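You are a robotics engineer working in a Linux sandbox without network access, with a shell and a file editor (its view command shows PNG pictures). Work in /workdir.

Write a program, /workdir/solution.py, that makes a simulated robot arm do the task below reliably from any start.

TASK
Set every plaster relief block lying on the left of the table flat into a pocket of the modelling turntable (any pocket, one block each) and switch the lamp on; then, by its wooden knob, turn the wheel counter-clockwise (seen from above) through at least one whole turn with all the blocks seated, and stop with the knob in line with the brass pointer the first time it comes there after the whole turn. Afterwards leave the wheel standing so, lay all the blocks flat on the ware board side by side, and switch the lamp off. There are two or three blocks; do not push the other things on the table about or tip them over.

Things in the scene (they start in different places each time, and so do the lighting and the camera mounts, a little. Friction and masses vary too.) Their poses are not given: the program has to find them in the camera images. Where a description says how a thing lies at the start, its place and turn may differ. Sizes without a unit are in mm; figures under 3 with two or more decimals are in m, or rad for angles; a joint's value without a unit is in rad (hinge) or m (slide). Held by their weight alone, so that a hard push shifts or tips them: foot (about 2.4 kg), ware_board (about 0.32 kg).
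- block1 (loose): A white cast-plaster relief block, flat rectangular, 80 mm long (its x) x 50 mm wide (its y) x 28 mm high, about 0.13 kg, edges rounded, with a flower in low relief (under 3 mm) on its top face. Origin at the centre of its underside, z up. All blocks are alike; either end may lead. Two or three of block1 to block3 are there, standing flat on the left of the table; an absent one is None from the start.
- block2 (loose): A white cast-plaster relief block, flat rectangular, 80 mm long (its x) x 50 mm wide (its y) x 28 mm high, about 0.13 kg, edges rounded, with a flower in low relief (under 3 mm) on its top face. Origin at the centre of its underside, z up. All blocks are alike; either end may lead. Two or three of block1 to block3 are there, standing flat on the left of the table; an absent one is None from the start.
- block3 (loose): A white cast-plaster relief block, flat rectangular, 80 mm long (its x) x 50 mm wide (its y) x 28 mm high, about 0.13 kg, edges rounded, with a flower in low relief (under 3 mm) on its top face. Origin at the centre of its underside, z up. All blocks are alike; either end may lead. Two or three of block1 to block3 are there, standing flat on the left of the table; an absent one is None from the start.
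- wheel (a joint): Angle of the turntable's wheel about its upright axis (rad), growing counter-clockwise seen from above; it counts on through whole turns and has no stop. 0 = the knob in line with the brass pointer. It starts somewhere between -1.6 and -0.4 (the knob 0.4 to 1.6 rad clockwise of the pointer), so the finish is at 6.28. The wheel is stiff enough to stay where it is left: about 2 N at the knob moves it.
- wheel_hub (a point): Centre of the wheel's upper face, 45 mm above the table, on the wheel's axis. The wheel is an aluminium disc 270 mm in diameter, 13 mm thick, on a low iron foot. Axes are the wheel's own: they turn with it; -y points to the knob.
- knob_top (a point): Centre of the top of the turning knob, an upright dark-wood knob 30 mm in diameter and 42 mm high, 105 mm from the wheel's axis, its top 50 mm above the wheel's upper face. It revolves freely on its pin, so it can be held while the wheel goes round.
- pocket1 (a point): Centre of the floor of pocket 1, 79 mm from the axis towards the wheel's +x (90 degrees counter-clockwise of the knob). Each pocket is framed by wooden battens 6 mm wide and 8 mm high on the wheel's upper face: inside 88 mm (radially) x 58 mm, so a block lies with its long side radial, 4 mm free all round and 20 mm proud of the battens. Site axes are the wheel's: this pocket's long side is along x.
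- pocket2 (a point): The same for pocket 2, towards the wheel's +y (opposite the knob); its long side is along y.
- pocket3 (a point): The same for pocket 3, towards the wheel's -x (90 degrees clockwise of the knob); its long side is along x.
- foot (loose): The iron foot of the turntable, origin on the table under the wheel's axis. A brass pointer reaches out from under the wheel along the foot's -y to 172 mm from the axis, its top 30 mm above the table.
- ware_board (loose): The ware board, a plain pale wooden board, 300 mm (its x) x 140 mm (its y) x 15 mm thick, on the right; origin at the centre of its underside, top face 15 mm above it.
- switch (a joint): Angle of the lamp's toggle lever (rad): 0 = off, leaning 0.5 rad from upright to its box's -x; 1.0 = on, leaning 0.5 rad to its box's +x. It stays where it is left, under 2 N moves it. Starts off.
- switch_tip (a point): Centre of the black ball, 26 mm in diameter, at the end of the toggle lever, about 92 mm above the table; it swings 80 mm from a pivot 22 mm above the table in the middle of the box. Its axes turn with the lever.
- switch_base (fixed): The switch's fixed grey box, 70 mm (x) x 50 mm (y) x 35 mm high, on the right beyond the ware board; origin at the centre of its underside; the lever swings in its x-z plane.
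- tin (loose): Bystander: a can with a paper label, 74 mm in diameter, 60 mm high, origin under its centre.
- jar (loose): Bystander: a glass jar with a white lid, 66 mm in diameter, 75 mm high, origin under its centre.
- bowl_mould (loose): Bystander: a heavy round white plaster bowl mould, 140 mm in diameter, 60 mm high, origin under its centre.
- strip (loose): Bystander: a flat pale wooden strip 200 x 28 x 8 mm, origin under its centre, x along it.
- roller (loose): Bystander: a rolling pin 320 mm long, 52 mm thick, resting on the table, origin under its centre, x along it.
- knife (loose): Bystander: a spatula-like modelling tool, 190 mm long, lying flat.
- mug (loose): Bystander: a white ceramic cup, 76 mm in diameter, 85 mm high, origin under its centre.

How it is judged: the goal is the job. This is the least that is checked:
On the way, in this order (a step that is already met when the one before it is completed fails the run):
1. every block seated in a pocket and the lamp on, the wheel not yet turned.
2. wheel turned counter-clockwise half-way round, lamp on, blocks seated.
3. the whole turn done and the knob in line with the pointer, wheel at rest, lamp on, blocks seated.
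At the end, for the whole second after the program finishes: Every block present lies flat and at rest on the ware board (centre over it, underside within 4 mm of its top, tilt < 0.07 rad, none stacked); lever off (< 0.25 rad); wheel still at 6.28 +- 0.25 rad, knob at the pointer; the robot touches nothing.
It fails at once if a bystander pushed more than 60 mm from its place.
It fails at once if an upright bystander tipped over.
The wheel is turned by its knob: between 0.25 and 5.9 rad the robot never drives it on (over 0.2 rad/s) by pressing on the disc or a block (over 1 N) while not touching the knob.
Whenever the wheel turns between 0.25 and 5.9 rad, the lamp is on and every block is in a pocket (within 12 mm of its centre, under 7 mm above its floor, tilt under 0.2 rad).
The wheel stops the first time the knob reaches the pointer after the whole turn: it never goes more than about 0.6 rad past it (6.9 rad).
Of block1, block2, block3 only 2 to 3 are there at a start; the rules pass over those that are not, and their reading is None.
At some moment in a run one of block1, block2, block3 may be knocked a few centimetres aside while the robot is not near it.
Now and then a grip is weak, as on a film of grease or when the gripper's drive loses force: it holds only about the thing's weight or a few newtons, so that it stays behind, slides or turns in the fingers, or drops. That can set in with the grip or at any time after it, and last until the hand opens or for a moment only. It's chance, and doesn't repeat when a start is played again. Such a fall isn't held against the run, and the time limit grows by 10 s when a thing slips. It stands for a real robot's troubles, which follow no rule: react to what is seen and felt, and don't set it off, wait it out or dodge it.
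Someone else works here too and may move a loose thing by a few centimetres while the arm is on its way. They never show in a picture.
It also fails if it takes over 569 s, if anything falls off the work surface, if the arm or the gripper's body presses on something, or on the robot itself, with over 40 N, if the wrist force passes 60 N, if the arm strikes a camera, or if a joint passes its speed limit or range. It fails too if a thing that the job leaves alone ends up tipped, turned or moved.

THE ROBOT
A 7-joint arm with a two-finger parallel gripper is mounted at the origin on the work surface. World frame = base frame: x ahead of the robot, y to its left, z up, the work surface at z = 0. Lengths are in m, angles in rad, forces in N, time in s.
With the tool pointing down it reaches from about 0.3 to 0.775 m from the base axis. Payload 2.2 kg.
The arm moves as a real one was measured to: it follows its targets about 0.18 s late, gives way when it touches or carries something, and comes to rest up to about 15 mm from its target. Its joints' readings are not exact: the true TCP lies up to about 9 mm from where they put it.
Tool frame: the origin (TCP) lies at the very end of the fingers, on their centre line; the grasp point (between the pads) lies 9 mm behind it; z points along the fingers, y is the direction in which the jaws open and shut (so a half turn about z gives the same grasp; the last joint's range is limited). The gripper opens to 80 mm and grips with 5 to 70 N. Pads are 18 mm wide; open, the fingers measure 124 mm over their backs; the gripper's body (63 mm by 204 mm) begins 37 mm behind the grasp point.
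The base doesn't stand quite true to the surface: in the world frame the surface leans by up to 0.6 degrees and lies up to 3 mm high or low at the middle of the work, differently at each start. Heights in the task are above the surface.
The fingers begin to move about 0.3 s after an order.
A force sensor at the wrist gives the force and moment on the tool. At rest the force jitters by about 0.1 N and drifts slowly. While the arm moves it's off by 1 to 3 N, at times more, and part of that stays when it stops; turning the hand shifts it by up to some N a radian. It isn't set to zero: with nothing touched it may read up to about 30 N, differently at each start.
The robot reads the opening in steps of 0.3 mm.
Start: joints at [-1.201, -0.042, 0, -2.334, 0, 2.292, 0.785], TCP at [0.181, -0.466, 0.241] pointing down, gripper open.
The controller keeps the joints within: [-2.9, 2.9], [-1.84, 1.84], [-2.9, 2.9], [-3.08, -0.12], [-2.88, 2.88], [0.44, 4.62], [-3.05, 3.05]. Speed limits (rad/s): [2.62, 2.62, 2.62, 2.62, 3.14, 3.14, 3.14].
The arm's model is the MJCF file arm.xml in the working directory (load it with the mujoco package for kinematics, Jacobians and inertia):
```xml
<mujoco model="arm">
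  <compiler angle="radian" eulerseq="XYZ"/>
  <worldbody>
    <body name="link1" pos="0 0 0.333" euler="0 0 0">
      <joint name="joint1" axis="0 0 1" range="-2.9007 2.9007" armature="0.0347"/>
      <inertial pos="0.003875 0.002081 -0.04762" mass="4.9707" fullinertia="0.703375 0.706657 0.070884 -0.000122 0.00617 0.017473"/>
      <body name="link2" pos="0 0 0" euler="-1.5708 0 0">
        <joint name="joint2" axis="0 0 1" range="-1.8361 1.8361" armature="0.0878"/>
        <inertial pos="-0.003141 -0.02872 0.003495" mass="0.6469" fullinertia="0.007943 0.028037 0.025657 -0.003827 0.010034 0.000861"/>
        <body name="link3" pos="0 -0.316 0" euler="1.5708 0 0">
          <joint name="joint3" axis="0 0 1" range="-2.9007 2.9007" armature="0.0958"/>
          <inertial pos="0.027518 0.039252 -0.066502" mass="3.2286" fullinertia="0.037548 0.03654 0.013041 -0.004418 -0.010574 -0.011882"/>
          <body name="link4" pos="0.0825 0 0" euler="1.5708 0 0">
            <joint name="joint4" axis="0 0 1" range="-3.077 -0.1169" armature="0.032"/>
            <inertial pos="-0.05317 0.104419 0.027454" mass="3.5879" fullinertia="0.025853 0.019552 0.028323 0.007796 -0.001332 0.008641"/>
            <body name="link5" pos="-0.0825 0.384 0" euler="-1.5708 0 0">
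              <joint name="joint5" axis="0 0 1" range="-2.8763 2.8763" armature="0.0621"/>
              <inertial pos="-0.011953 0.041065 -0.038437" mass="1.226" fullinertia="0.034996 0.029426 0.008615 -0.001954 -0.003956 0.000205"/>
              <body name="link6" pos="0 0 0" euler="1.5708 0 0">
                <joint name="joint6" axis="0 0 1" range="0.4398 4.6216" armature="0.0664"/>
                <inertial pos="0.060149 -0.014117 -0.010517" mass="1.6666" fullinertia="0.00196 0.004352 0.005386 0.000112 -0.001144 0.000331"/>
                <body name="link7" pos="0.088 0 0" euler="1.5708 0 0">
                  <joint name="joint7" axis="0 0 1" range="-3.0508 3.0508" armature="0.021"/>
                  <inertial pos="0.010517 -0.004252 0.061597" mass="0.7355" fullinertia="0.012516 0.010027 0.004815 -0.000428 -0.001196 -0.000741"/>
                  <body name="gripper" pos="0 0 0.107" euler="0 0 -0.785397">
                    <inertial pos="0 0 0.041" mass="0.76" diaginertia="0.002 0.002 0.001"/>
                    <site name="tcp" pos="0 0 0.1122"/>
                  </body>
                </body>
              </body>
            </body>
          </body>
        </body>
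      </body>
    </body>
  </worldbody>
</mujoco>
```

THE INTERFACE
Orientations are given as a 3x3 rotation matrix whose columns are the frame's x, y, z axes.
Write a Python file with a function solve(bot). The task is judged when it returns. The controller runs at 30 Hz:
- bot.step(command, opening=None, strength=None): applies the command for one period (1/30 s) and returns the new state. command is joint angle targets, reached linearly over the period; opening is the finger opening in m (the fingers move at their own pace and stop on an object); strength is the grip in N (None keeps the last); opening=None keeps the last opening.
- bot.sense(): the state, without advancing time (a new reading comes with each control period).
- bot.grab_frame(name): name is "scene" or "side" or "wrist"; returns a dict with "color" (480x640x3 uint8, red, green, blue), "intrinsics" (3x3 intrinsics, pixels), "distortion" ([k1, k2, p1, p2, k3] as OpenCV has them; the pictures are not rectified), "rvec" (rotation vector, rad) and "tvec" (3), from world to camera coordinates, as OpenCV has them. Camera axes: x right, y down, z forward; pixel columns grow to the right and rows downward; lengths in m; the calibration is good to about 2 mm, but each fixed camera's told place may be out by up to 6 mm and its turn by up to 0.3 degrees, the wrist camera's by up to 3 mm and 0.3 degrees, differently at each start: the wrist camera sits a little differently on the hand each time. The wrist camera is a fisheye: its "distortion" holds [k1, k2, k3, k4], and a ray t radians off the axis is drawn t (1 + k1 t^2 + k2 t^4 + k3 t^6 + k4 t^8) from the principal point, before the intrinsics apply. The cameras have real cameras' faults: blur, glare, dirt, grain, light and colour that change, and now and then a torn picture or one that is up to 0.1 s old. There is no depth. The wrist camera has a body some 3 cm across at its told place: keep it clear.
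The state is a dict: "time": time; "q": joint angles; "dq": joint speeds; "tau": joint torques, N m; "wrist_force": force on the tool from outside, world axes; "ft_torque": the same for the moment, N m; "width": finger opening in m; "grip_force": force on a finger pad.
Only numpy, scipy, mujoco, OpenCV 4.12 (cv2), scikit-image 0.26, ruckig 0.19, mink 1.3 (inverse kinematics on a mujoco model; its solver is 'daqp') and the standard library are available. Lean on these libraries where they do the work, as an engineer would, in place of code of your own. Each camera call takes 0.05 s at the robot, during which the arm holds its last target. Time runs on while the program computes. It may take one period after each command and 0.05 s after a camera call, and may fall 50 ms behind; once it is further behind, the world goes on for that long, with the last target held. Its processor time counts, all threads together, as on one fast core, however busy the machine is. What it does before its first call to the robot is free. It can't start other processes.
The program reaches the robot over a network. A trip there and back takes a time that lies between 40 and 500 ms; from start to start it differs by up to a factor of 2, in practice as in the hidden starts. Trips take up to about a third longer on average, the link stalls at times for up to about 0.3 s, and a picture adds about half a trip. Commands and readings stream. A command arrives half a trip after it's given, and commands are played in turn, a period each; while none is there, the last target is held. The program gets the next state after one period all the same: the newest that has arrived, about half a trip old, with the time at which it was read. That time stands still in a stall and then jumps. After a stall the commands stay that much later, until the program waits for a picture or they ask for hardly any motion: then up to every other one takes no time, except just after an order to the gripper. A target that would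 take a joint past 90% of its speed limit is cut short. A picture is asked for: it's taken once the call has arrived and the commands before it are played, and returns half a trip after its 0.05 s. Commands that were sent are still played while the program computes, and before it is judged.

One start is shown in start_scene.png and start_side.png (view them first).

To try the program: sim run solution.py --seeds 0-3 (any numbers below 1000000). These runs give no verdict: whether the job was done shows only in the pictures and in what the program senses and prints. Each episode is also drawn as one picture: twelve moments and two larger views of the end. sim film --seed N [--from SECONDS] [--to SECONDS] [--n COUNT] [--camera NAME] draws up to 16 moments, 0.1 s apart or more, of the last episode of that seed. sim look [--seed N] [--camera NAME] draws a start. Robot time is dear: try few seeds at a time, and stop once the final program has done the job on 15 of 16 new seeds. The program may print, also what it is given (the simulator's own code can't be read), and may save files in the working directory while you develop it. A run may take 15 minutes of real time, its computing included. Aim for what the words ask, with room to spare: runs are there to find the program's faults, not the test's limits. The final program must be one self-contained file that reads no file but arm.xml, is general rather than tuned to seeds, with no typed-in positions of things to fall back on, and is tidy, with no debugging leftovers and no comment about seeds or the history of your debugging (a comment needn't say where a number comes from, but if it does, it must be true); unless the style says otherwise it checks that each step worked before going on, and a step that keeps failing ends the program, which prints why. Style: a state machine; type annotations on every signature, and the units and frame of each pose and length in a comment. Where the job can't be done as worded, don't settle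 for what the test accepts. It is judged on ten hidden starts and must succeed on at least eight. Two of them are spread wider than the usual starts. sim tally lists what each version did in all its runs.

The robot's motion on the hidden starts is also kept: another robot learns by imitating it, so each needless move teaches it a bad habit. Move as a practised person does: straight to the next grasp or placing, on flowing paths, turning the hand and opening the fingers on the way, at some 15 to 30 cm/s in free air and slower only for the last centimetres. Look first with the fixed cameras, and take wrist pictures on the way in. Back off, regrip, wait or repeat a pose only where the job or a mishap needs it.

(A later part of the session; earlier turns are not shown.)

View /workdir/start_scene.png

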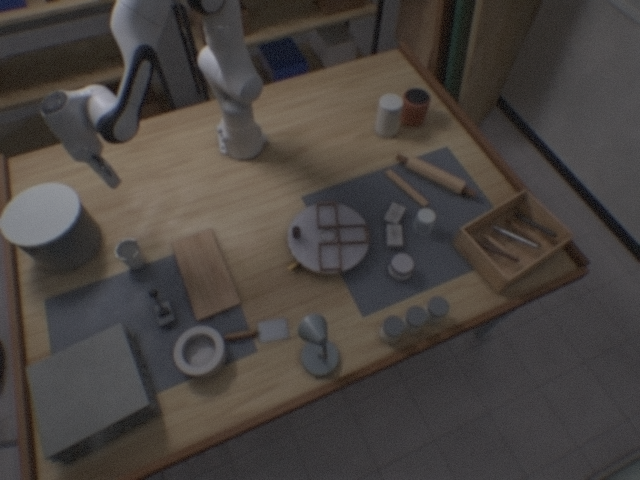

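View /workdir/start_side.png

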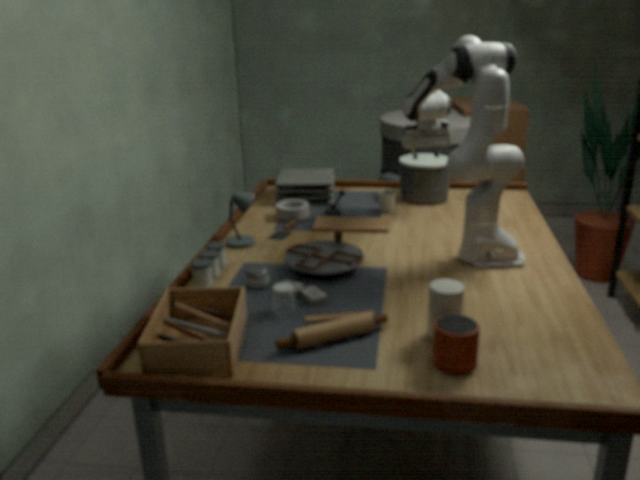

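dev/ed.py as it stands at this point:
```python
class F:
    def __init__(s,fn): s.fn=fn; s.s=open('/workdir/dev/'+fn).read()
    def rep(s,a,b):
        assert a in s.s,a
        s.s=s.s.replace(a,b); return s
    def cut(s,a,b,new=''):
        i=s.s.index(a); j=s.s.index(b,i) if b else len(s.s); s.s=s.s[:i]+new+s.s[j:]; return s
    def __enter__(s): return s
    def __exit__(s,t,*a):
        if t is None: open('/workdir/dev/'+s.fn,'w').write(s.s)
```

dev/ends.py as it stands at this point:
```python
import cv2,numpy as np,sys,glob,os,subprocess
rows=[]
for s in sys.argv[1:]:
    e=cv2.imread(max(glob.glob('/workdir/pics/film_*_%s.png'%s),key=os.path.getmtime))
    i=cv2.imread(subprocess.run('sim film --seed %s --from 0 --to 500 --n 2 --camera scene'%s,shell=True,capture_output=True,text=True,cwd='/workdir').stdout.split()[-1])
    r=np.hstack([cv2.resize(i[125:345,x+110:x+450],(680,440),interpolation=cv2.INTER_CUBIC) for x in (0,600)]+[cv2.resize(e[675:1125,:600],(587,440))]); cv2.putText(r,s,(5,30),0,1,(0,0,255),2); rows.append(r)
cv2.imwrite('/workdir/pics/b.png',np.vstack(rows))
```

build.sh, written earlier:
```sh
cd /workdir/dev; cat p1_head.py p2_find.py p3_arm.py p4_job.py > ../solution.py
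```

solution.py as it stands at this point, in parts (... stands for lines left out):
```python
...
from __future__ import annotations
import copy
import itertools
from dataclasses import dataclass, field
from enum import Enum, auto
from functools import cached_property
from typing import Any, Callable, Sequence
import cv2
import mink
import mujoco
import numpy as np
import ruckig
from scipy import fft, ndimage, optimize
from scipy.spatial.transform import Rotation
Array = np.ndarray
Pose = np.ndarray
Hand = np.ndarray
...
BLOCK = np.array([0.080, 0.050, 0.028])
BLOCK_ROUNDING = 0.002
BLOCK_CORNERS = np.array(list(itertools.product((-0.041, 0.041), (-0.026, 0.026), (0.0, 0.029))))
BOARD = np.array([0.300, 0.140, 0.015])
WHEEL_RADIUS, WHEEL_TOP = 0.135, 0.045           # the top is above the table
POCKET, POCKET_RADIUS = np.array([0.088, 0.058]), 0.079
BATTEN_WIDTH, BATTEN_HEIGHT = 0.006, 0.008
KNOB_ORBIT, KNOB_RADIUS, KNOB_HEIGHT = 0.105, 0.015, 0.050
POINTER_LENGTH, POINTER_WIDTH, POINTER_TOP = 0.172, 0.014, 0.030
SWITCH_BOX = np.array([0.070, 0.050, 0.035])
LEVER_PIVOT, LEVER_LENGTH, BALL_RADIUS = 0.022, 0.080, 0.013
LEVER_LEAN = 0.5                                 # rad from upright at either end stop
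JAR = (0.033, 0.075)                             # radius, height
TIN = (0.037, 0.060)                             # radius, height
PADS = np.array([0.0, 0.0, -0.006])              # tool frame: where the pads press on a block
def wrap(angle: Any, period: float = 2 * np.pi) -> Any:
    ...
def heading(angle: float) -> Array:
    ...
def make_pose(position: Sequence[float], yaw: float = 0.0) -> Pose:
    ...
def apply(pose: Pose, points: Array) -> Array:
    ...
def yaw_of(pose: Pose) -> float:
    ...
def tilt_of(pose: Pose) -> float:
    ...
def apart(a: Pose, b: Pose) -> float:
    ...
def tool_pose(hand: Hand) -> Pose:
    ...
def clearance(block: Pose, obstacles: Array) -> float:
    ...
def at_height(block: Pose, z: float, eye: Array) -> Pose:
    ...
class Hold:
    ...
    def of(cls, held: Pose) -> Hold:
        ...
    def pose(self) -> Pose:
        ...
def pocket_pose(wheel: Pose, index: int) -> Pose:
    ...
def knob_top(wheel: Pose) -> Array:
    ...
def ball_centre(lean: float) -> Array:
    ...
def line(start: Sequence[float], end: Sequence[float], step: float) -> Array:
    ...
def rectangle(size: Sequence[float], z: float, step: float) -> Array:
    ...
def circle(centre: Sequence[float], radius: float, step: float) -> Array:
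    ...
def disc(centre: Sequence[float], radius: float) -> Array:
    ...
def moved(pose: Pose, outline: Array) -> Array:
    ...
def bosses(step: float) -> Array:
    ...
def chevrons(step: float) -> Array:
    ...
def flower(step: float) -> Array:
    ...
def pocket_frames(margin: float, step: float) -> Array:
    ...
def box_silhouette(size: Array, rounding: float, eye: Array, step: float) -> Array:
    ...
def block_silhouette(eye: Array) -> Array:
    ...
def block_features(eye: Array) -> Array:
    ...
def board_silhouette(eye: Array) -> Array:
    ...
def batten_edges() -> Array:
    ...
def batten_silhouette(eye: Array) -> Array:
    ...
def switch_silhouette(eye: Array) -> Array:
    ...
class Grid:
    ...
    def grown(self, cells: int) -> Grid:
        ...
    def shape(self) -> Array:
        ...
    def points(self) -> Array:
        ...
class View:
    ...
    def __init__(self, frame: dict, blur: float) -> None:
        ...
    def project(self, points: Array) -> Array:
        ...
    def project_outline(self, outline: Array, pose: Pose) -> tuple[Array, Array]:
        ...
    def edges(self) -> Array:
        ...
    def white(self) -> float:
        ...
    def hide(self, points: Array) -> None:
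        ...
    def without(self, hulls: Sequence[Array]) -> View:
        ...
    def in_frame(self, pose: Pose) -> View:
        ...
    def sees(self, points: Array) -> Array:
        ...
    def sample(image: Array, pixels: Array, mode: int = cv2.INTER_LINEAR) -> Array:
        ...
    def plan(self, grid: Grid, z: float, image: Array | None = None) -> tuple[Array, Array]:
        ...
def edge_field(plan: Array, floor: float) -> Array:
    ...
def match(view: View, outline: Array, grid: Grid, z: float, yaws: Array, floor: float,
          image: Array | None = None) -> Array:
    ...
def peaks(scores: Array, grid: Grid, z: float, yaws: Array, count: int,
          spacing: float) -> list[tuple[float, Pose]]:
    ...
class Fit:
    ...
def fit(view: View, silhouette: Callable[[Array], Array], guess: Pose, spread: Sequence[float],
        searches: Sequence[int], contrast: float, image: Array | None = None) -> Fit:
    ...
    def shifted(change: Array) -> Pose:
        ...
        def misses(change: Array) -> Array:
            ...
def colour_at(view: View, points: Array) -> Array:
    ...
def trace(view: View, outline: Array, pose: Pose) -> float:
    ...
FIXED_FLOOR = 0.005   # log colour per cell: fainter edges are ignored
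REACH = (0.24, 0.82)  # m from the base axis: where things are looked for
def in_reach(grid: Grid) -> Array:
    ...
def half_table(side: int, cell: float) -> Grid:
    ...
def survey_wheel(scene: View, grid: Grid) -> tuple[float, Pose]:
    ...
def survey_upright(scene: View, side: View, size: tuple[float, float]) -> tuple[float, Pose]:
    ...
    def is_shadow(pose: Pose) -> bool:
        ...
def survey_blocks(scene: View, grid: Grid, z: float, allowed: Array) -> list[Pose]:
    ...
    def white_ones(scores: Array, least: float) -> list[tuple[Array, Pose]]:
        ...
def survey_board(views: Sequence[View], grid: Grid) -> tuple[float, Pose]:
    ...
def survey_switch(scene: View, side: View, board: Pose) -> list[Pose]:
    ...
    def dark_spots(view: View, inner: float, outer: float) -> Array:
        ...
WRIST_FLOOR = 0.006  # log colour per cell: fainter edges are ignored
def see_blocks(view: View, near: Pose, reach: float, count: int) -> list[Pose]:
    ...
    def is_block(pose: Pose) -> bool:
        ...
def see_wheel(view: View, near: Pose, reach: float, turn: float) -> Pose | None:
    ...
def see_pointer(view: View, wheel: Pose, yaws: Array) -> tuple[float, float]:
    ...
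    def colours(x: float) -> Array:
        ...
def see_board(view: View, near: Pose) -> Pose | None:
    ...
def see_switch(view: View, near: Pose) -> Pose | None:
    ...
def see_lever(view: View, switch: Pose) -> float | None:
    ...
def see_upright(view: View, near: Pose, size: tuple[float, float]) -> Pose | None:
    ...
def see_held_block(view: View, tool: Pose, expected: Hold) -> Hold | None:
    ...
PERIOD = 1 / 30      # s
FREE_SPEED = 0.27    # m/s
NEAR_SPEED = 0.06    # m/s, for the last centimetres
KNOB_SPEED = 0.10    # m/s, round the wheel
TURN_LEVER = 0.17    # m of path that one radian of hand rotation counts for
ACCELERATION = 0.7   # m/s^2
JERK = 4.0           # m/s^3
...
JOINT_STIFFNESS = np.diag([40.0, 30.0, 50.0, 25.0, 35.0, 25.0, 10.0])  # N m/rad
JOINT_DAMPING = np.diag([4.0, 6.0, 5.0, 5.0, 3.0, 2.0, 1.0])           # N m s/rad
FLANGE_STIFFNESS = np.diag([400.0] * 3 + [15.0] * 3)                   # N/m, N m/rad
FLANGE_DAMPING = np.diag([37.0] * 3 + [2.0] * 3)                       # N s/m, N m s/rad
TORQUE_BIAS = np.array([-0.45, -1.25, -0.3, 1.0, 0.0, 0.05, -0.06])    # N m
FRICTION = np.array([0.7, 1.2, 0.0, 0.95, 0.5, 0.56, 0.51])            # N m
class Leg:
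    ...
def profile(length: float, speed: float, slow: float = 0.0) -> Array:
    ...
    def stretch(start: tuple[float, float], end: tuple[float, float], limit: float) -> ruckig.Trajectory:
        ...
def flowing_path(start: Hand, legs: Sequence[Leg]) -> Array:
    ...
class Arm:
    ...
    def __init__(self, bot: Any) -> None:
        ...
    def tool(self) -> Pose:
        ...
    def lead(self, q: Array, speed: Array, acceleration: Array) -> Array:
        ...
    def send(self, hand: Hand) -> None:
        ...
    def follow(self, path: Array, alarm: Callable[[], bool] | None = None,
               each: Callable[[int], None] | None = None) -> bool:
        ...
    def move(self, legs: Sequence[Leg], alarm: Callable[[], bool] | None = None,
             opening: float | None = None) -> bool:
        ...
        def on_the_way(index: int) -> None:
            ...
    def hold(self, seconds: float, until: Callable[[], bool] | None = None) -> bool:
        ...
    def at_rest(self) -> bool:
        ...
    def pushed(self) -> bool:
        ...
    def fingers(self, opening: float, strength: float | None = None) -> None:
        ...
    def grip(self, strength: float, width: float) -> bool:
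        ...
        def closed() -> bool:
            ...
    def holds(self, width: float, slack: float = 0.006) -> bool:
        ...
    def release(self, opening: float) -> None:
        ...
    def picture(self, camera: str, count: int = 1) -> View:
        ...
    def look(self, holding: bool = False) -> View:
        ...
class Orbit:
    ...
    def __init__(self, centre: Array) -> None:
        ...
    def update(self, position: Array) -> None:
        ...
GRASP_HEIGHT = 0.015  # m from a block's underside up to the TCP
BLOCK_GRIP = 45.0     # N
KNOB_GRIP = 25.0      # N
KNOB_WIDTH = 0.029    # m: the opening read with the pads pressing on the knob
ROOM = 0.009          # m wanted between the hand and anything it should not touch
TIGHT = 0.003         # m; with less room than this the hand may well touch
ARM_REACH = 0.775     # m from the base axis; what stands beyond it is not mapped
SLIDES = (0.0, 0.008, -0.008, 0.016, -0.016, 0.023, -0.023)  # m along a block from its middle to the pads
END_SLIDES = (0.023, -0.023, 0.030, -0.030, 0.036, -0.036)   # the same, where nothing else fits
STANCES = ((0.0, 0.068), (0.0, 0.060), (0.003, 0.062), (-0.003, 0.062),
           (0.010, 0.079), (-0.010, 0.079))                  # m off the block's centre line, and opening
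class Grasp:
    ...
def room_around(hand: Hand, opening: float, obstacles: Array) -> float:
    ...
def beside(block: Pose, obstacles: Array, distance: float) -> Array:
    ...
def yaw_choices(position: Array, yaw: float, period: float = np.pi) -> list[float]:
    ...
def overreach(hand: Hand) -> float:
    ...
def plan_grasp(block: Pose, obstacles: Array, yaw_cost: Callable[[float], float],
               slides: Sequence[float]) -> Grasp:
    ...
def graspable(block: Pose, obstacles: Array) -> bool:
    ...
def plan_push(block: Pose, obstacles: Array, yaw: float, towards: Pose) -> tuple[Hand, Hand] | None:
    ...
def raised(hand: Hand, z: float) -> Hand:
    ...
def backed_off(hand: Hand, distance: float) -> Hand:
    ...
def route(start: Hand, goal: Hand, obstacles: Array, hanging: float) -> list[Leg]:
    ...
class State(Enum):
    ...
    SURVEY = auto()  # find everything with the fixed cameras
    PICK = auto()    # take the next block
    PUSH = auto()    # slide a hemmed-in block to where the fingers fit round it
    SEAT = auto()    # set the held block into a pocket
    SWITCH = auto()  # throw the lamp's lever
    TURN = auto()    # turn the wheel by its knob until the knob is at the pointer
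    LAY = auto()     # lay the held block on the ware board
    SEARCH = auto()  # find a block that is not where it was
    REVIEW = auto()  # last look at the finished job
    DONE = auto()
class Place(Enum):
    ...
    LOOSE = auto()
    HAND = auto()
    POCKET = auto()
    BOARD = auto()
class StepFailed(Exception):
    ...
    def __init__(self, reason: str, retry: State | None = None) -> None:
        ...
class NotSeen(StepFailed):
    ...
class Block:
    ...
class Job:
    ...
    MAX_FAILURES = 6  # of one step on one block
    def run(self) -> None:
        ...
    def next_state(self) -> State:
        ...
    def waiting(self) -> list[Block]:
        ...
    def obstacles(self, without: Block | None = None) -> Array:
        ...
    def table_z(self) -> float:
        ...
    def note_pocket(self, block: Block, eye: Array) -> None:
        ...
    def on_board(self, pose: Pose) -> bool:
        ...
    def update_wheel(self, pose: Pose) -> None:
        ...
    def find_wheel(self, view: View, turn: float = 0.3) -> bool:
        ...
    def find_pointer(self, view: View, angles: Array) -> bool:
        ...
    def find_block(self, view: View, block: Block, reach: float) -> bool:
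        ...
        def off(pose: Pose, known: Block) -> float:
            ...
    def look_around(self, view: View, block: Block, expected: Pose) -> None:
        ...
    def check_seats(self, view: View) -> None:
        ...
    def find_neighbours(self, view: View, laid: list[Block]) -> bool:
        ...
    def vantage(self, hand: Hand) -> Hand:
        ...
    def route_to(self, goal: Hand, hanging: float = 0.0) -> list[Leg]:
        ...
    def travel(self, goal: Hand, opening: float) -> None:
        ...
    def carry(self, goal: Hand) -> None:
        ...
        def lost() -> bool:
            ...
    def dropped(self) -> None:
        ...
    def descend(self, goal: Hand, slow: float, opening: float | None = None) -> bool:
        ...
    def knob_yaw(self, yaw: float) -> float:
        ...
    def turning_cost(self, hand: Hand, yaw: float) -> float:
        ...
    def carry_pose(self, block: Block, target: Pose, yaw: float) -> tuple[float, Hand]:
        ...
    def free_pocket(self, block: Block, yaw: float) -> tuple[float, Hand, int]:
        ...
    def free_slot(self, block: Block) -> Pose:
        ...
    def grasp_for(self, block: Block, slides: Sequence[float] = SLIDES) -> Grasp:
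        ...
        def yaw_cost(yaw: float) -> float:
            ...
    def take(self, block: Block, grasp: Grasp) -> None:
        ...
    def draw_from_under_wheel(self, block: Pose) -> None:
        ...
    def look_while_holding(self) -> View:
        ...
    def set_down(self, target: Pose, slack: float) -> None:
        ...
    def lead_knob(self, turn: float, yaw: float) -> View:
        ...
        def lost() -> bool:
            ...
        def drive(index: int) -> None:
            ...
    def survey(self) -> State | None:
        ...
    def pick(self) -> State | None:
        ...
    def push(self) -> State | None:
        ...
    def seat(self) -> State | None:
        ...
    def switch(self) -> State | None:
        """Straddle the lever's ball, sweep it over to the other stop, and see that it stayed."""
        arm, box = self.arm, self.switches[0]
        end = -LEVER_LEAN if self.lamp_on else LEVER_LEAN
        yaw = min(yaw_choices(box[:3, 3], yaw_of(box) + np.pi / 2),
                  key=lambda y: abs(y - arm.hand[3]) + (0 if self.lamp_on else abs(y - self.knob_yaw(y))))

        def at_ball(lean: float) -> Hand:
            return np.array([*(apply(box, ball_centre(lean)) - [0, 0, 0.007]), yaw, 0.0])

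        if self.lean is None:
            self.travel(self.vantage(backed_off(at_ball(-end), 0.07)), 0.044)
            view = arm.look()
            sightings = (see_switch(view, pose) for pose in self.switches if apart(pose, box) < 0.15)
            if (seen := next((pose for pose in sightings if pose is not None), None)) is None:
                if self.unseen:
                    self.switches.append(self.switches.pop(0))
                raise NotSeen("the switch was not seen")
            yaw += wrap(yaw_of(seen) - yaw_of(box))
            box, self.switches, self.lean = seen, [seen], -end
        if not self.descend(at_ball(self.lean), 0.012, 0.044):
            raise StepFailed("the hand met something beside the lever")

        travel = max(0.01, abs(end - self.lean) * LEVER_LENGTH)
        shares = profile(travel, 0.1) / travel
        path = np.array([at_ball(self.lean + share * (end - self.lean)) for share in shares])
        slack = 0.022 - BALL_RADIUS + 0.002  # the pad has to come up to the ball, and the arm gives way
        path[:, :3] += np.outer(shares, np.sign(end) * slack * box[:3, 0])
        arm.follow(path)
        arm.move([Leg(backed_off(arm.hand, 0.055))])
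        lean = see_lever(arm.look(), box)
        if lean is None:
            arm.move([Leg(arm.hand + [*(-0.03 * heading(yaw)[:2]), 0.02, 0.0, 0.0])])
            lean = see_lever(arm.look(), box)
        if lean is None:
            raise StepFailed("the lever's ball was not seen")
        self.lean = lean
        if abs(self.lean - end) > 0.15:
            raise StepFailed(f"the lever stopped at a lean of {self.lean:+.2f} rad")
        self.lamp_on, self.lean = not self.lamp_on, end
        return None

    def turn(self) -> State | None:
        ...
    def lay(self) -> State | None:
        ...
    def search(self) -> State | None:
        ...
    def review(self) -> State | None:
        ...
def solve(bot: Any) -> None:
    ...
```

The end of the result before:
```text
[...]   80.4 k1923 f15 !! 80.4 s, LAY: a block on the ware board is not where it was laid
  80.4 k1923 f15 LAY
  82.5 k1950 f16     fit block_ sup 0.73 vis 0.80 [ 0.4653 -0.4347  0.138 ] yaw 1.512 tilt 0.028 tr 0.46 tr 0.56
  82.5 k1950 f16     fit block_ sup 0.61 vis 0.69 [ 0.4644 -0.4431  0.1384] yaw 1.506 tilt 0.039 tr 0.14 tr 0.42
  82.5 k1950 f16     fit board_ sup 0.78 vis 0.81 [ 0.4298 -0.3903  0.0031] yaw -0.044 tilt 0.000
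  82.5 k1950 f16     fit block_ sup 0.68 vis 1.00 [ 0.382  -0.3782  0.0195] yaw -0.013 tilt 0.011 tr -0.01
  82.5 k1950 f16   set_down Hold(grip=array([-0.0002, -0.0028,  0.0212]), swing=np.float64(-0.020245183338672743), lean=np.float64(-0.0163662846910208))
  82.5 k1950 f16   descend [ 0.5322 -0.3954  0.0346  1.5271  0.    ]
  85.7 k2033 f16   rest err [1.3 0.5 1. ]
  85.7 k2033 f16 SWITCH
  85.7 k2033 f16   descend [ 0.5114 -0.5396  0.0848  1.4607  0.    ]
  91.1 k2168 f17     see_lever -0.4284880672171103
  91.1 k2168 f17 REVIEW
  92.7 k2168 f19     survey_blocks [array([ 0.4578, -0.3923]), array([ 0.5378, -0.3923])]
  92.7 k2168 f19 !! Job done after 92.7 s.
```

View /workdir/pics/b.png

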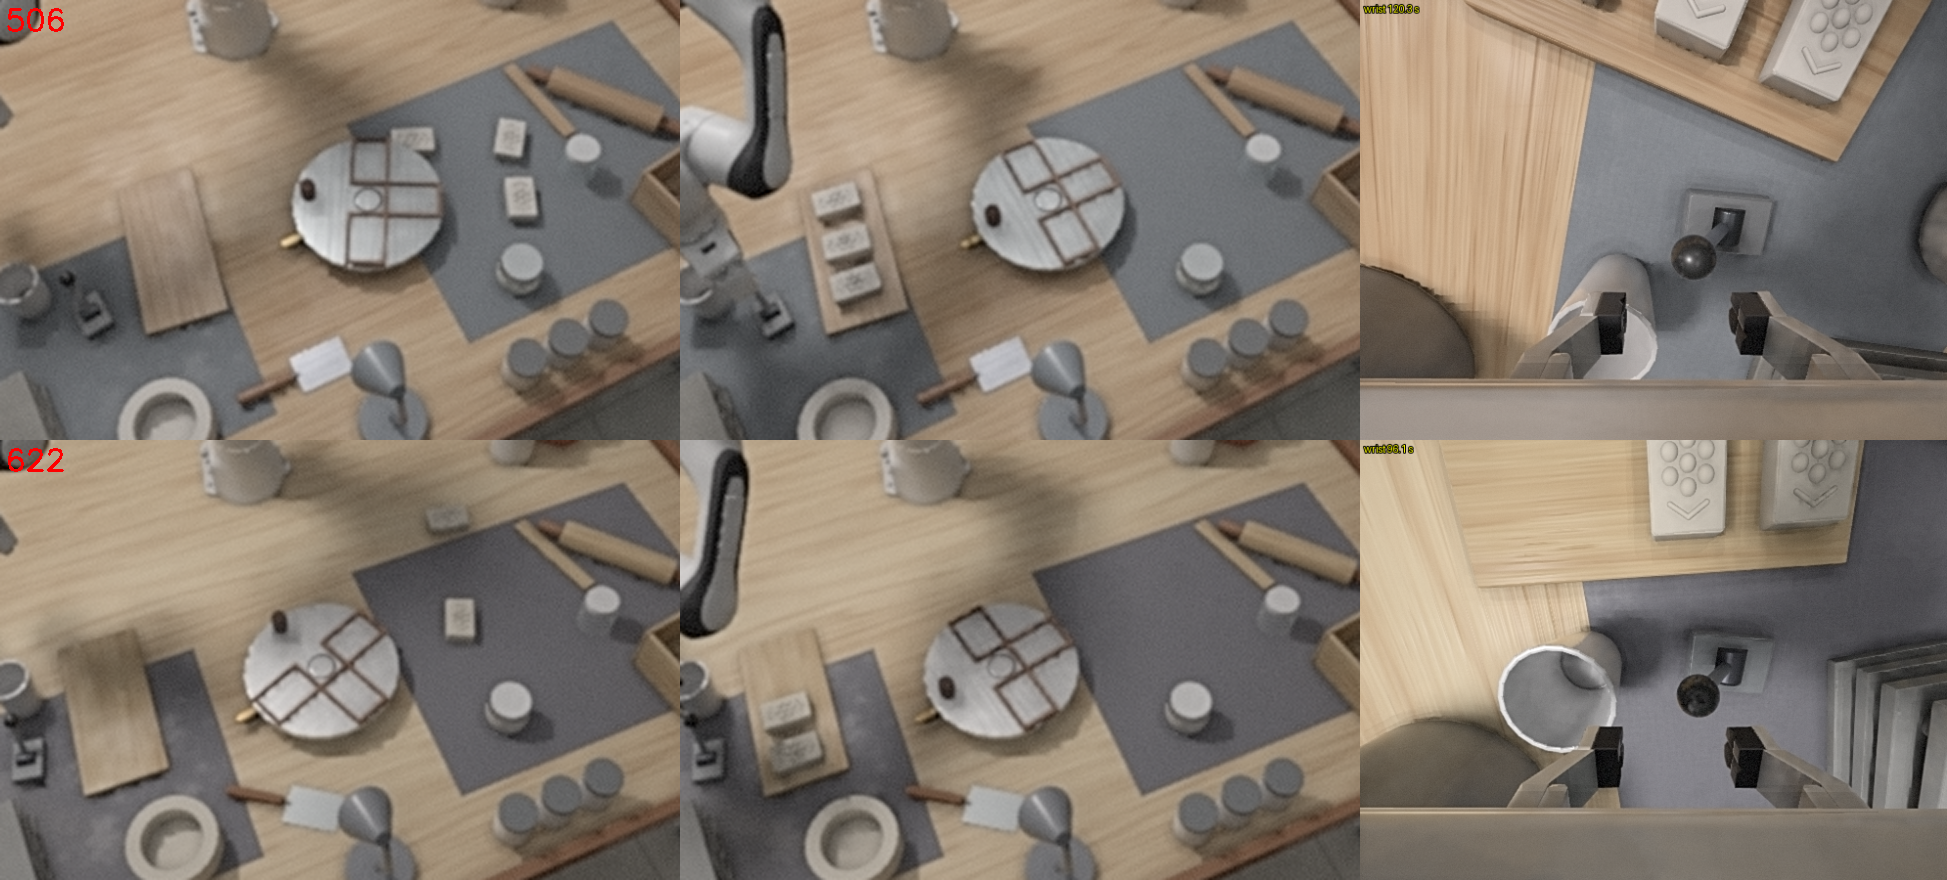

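```bash
cd /workdir/dev; cat > e16.py <<'E'
from ed import F
with F('p4_job.py') as f:
    f.rep('''        slack = 0.022 - BALL_RADIUS + 0.002  # the pad has to come up to the ball, and the arm gives way
        path[:, :3] += np.outer(shares, np.sign(end) * slack * box[:3, 0])
''','''        slack = 0.017 - BALL_RADIUS + 0.003  # the pad has to come up to the ball, and the arm gives way
        path[:, :3] += np.outer(shares, np.sign(end) * slack * box[:3, 0])
        arm.fingers(0.034)  # keeps the leading finger short of whatever stands beyond the ball
''')
    f.rep("- [0, 0, 0.007]), yaw","- [0, 0, 0.006]), yaw")
E
python e16.py; sh build.sh; cd ..; python -m pyflakes solution.py; awk 'length>110' solution.py; sim run solution.py --seeds 700-703 | grep -v drawn; python dev/ends.py 700 701 702 703
```

View /workdir/pics/b.png

```text
seed 700: ran (118.44 s, 3.76 s of it while the program computed)
  peaks (forces smoothed over 0.04 s; joint_speed as a share of its limit): {'wrist_N': 16.88, 'joint_speed': 0.55}; upsets: ['foot was moved 31 mm at 5.3 s', 'block3 knocked at 64.2 s']
  printed:
    20.7 s, PICK: the block is not where it was
    22.7 s, SEARCH: the block was not found
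    24.8 s, SEARCH: the block was not found
    No block lies where the survey showed a third one.
    30.6 s, PICK: there is no room for the fingers round the block
    38.8 s, PICK: there is no room for the fingers round the block
    46.8 s, PICK: there is no room for the fingers round the block
    Job done after 116.7 s.
seed 701: ran (101.64 s, 2.82 s of it while the program computed)
  peaks (forces smoothed over 0.04 s; joint_speed as a share of its limit): {'wrist_N': 10.2, 'joint_speed': 0.65}; upsets: ['block1 was moved 23 mm at 5.6 s', 'block3 knocked at 28.5 s']
  printed:
    62.6 s, LAY: the block slipped out of the fingers
    Job done after 100.1 s.
seed 702: ran (81.13 s, 2.34 s of it while the program computed)
  peaks (forces smoothed over 0.04 s; joint_speed as a share of its limit): {'wrist_N': 9.12, 'joint_speed': 0.69}; upsets: ['block3 knocked at 63.0 s']
  printed:
    Job done after 79.4 s.
seed 703: ran (82.0 s, 2.23 s of it while the program computed)
  peaks (forces smoothed over 0.04 s; joint_speed as a share of its limit): {'wrist_N': 14.63, 'joint_speed': 0.65}
  printed:
    Job done after 80.3 s.
4 run
```

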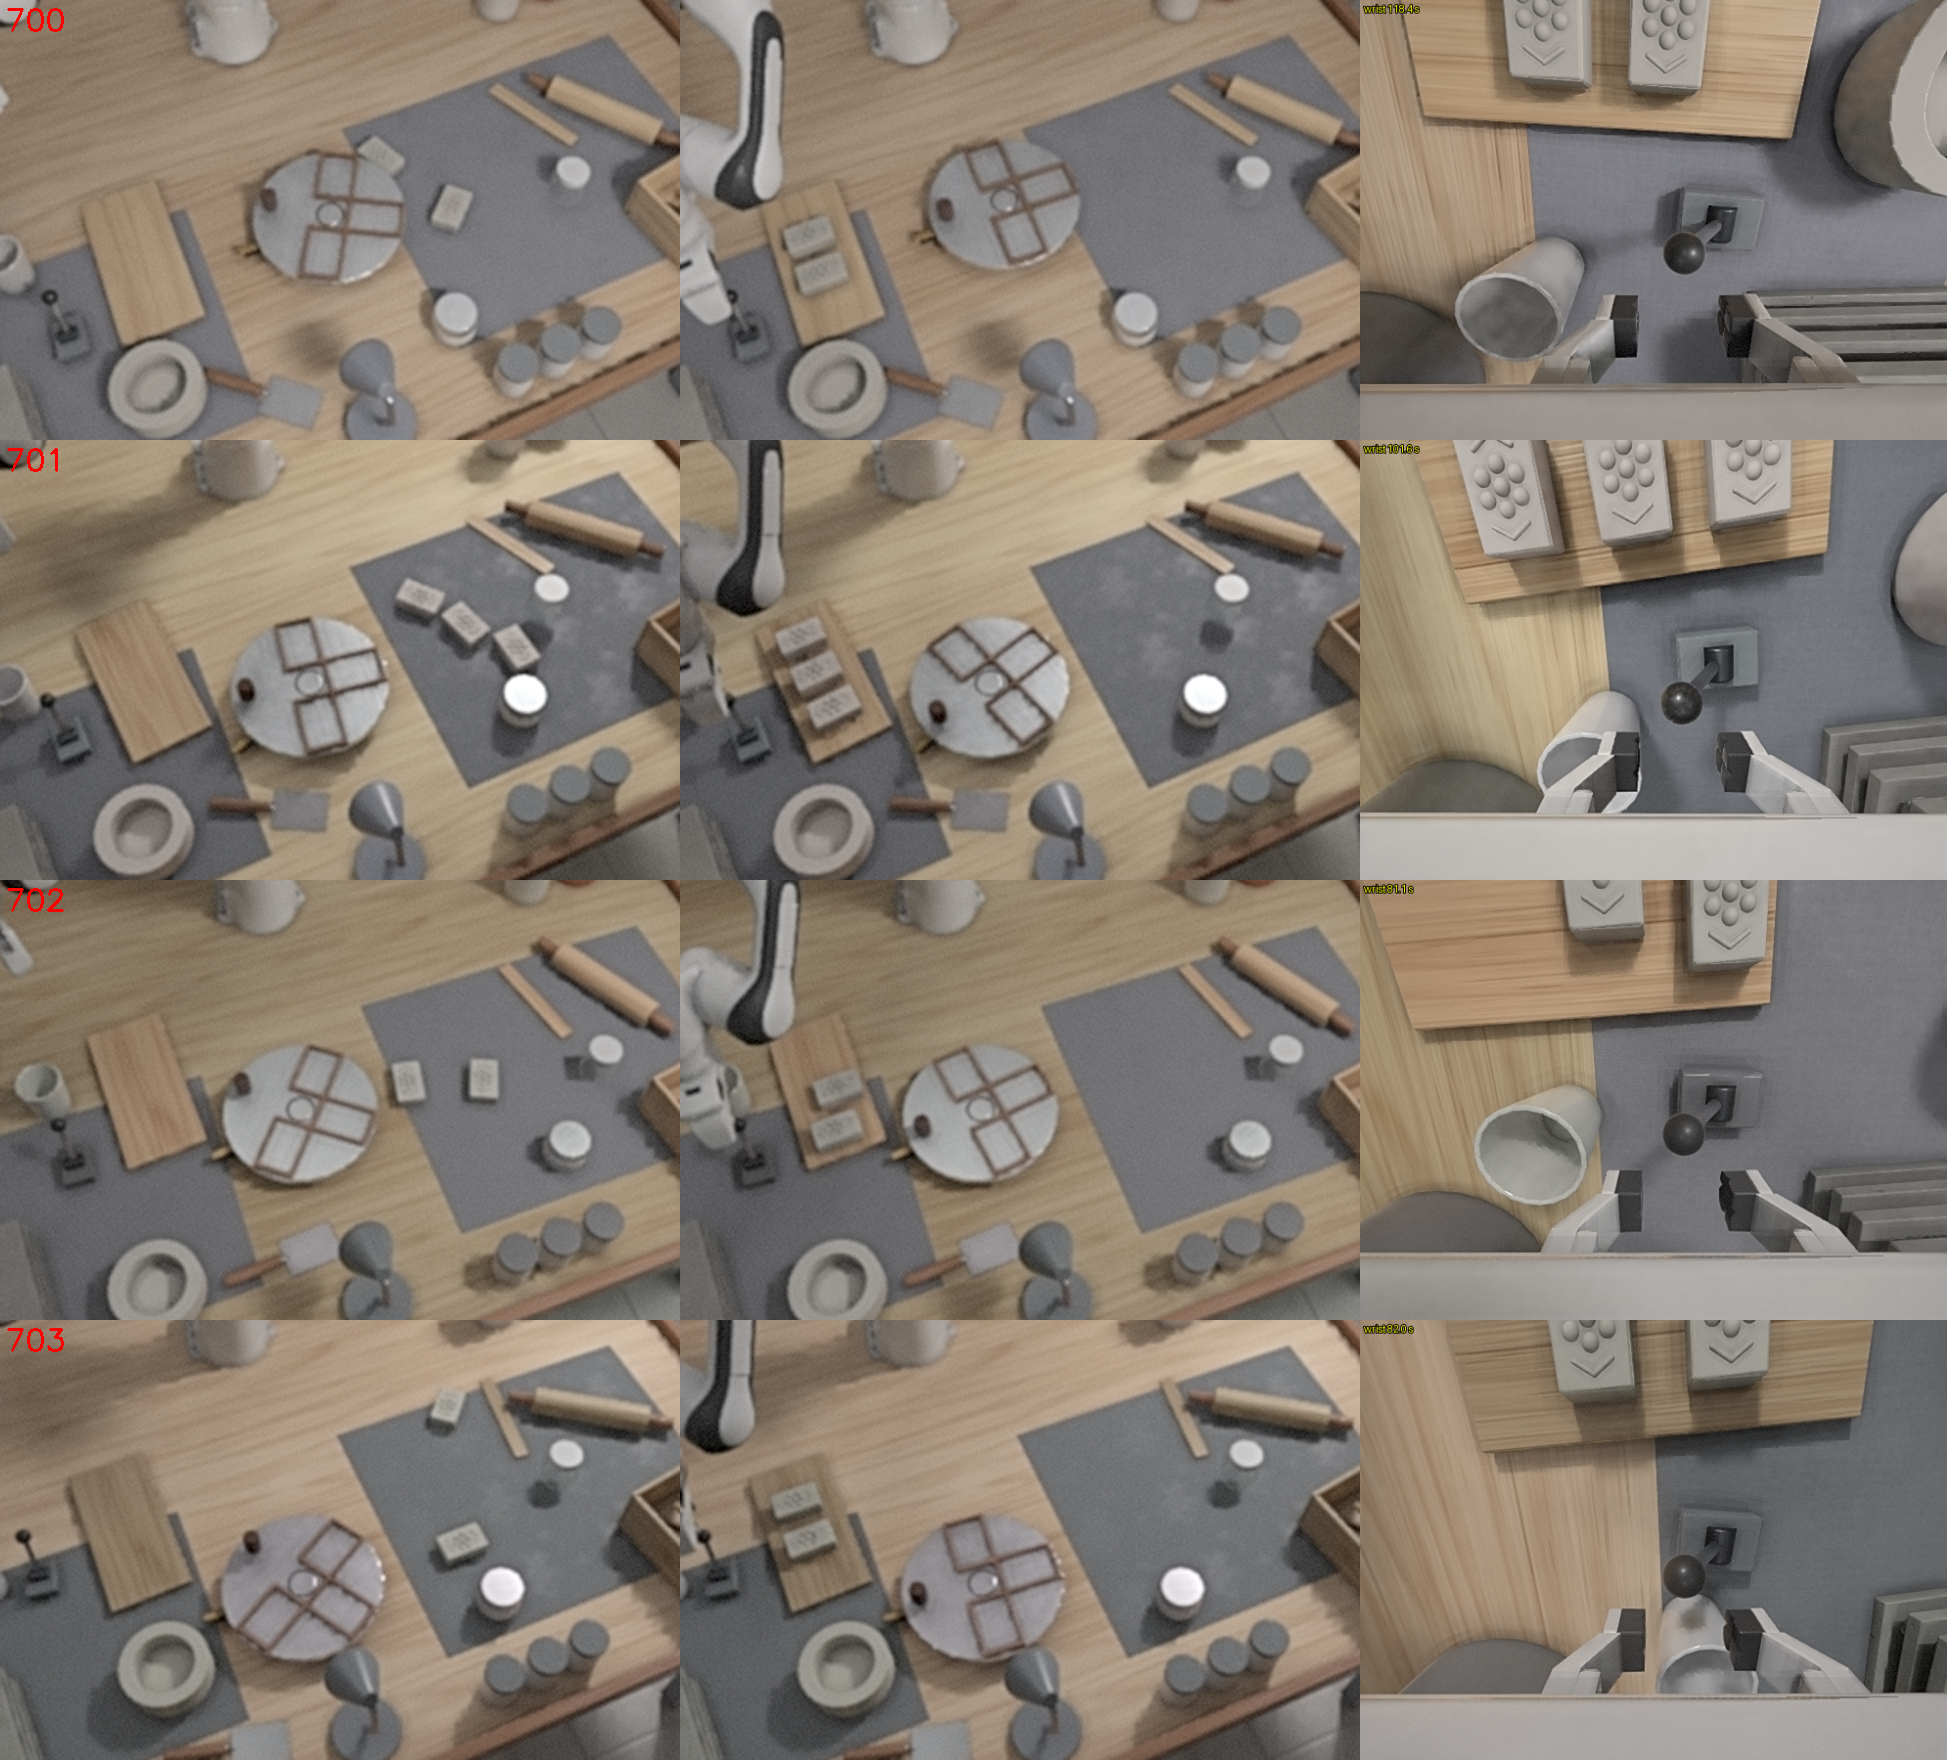

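```bash
cd /workdir; sim film --seed 700 --from 18 --to 58 --n 16 --camera wrist; cat dev/t3.py; ls dev
```

```text
picture: /workdir/pics/part_47_700.png
from common import *
import sys,time; sys.path.insert(0,'/workdir'); from solution import *
ims=[]
for s in sys.argv[1:]:
    o=pickle.load(open('../data/s%s.pkl'%s,'rb')); f=dict(o['f'][0]); f['color']=(f['color'].astype(np.float32)+o['f'][2]['color'])/2
    v=View(f,1.0); sd=View(o['f'][1],1.0)
    ws,w=survey_wheel(v,half_table(0,0.004)); bs,b=survey_board([v,sd],half_table(-1,.004)); sw=survey_switch(v,sd,b)
    v.hide(apply(w,circle([0,0,0],.13,.01)[:,:3])); U=[]
    for size in (JAR,TIN):
        sc,p=survey_upright(v,sd,size); U.append((sc,p,size)); v.hide(apply(p,circle([0,0,size[1]],size[0],.01)[:,:3]))
    g=half_table(1,0.0025); B=survey_blocks(v,g,0,in_reach(g)&(g.points[...,1]>.08))
    print(s,'%.2f %.2f'%(ws,bs),len(B),end=' | ')
    vis=np.ascontiguousarray(np.clip(f['color']*90/f['color'].mean(),0,255).astype(np.uint8))
    def dr(p,o,col):
        for u in v.project(apply(p,o[:,:3])): cv2.circle(vis,tuple(np.round(u).astype(int)),0,col)
    dr(w,pocket_frames(.003,.01),(0,255,0)); dr(b,rectangle(BOARD,.015,.01),(0,0,255)); dr(sw[0],np.vstack([rectangle(SWITCH_BOX,.035,.006),circle(ball_centre(-.5),.016,.006)]),(255,255,0))
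    for p in B: dr(p,rectangle(BLOCK,.028,.005),(255,0,0))
    for (sc,p,size),c in zip(U,[(0,255,255),(255,0,255)]): dr(p,circle([0,0,size[1]],size[0],.005),c)
    x=cv2.resize(vis[140:360,100:480],None,fx=1.3,fy=1.3); cv2.putText(x,str(s),(5,20),0,0.7,(255,0,0),2); ims.append(x)
while len(ims)%16: ims.append(ims[0]*0)
for k in range(0,len(ims),16): save('../pics/s%d.png'%(k//16),np.vstack([np.hstack(ims[i:i+4]) for i in range(k,k+16,4)]))
a.py
build.sh
coarse.py
common.py
e1.py
e10.py
e11.py
e12.py
e13.py
e14.py
e15.py
e16.py
e2.py
e3.py
e4.py
e5.py
e6.py
e7.py
e8.py
e9.py
ed.py
ends.py
ev.py
ident.py
inj.py
inj2.py
kal.py
p1_head.py
p2_find.py
p3_arm.py
p4_job.py
pics
probe0.py
probe1.py
ptr.py
rec.py
replay.py
run.py
show.py
st2.py
stress.py
summ.py
t1.py
t2.py
t20.py
t3.py
t4.py
t5.py
t6.py
t7.py
t8.py
t9.py
turnf.py
weak.py
zoom.py
```

View /workdir/pics/part_47_700.png

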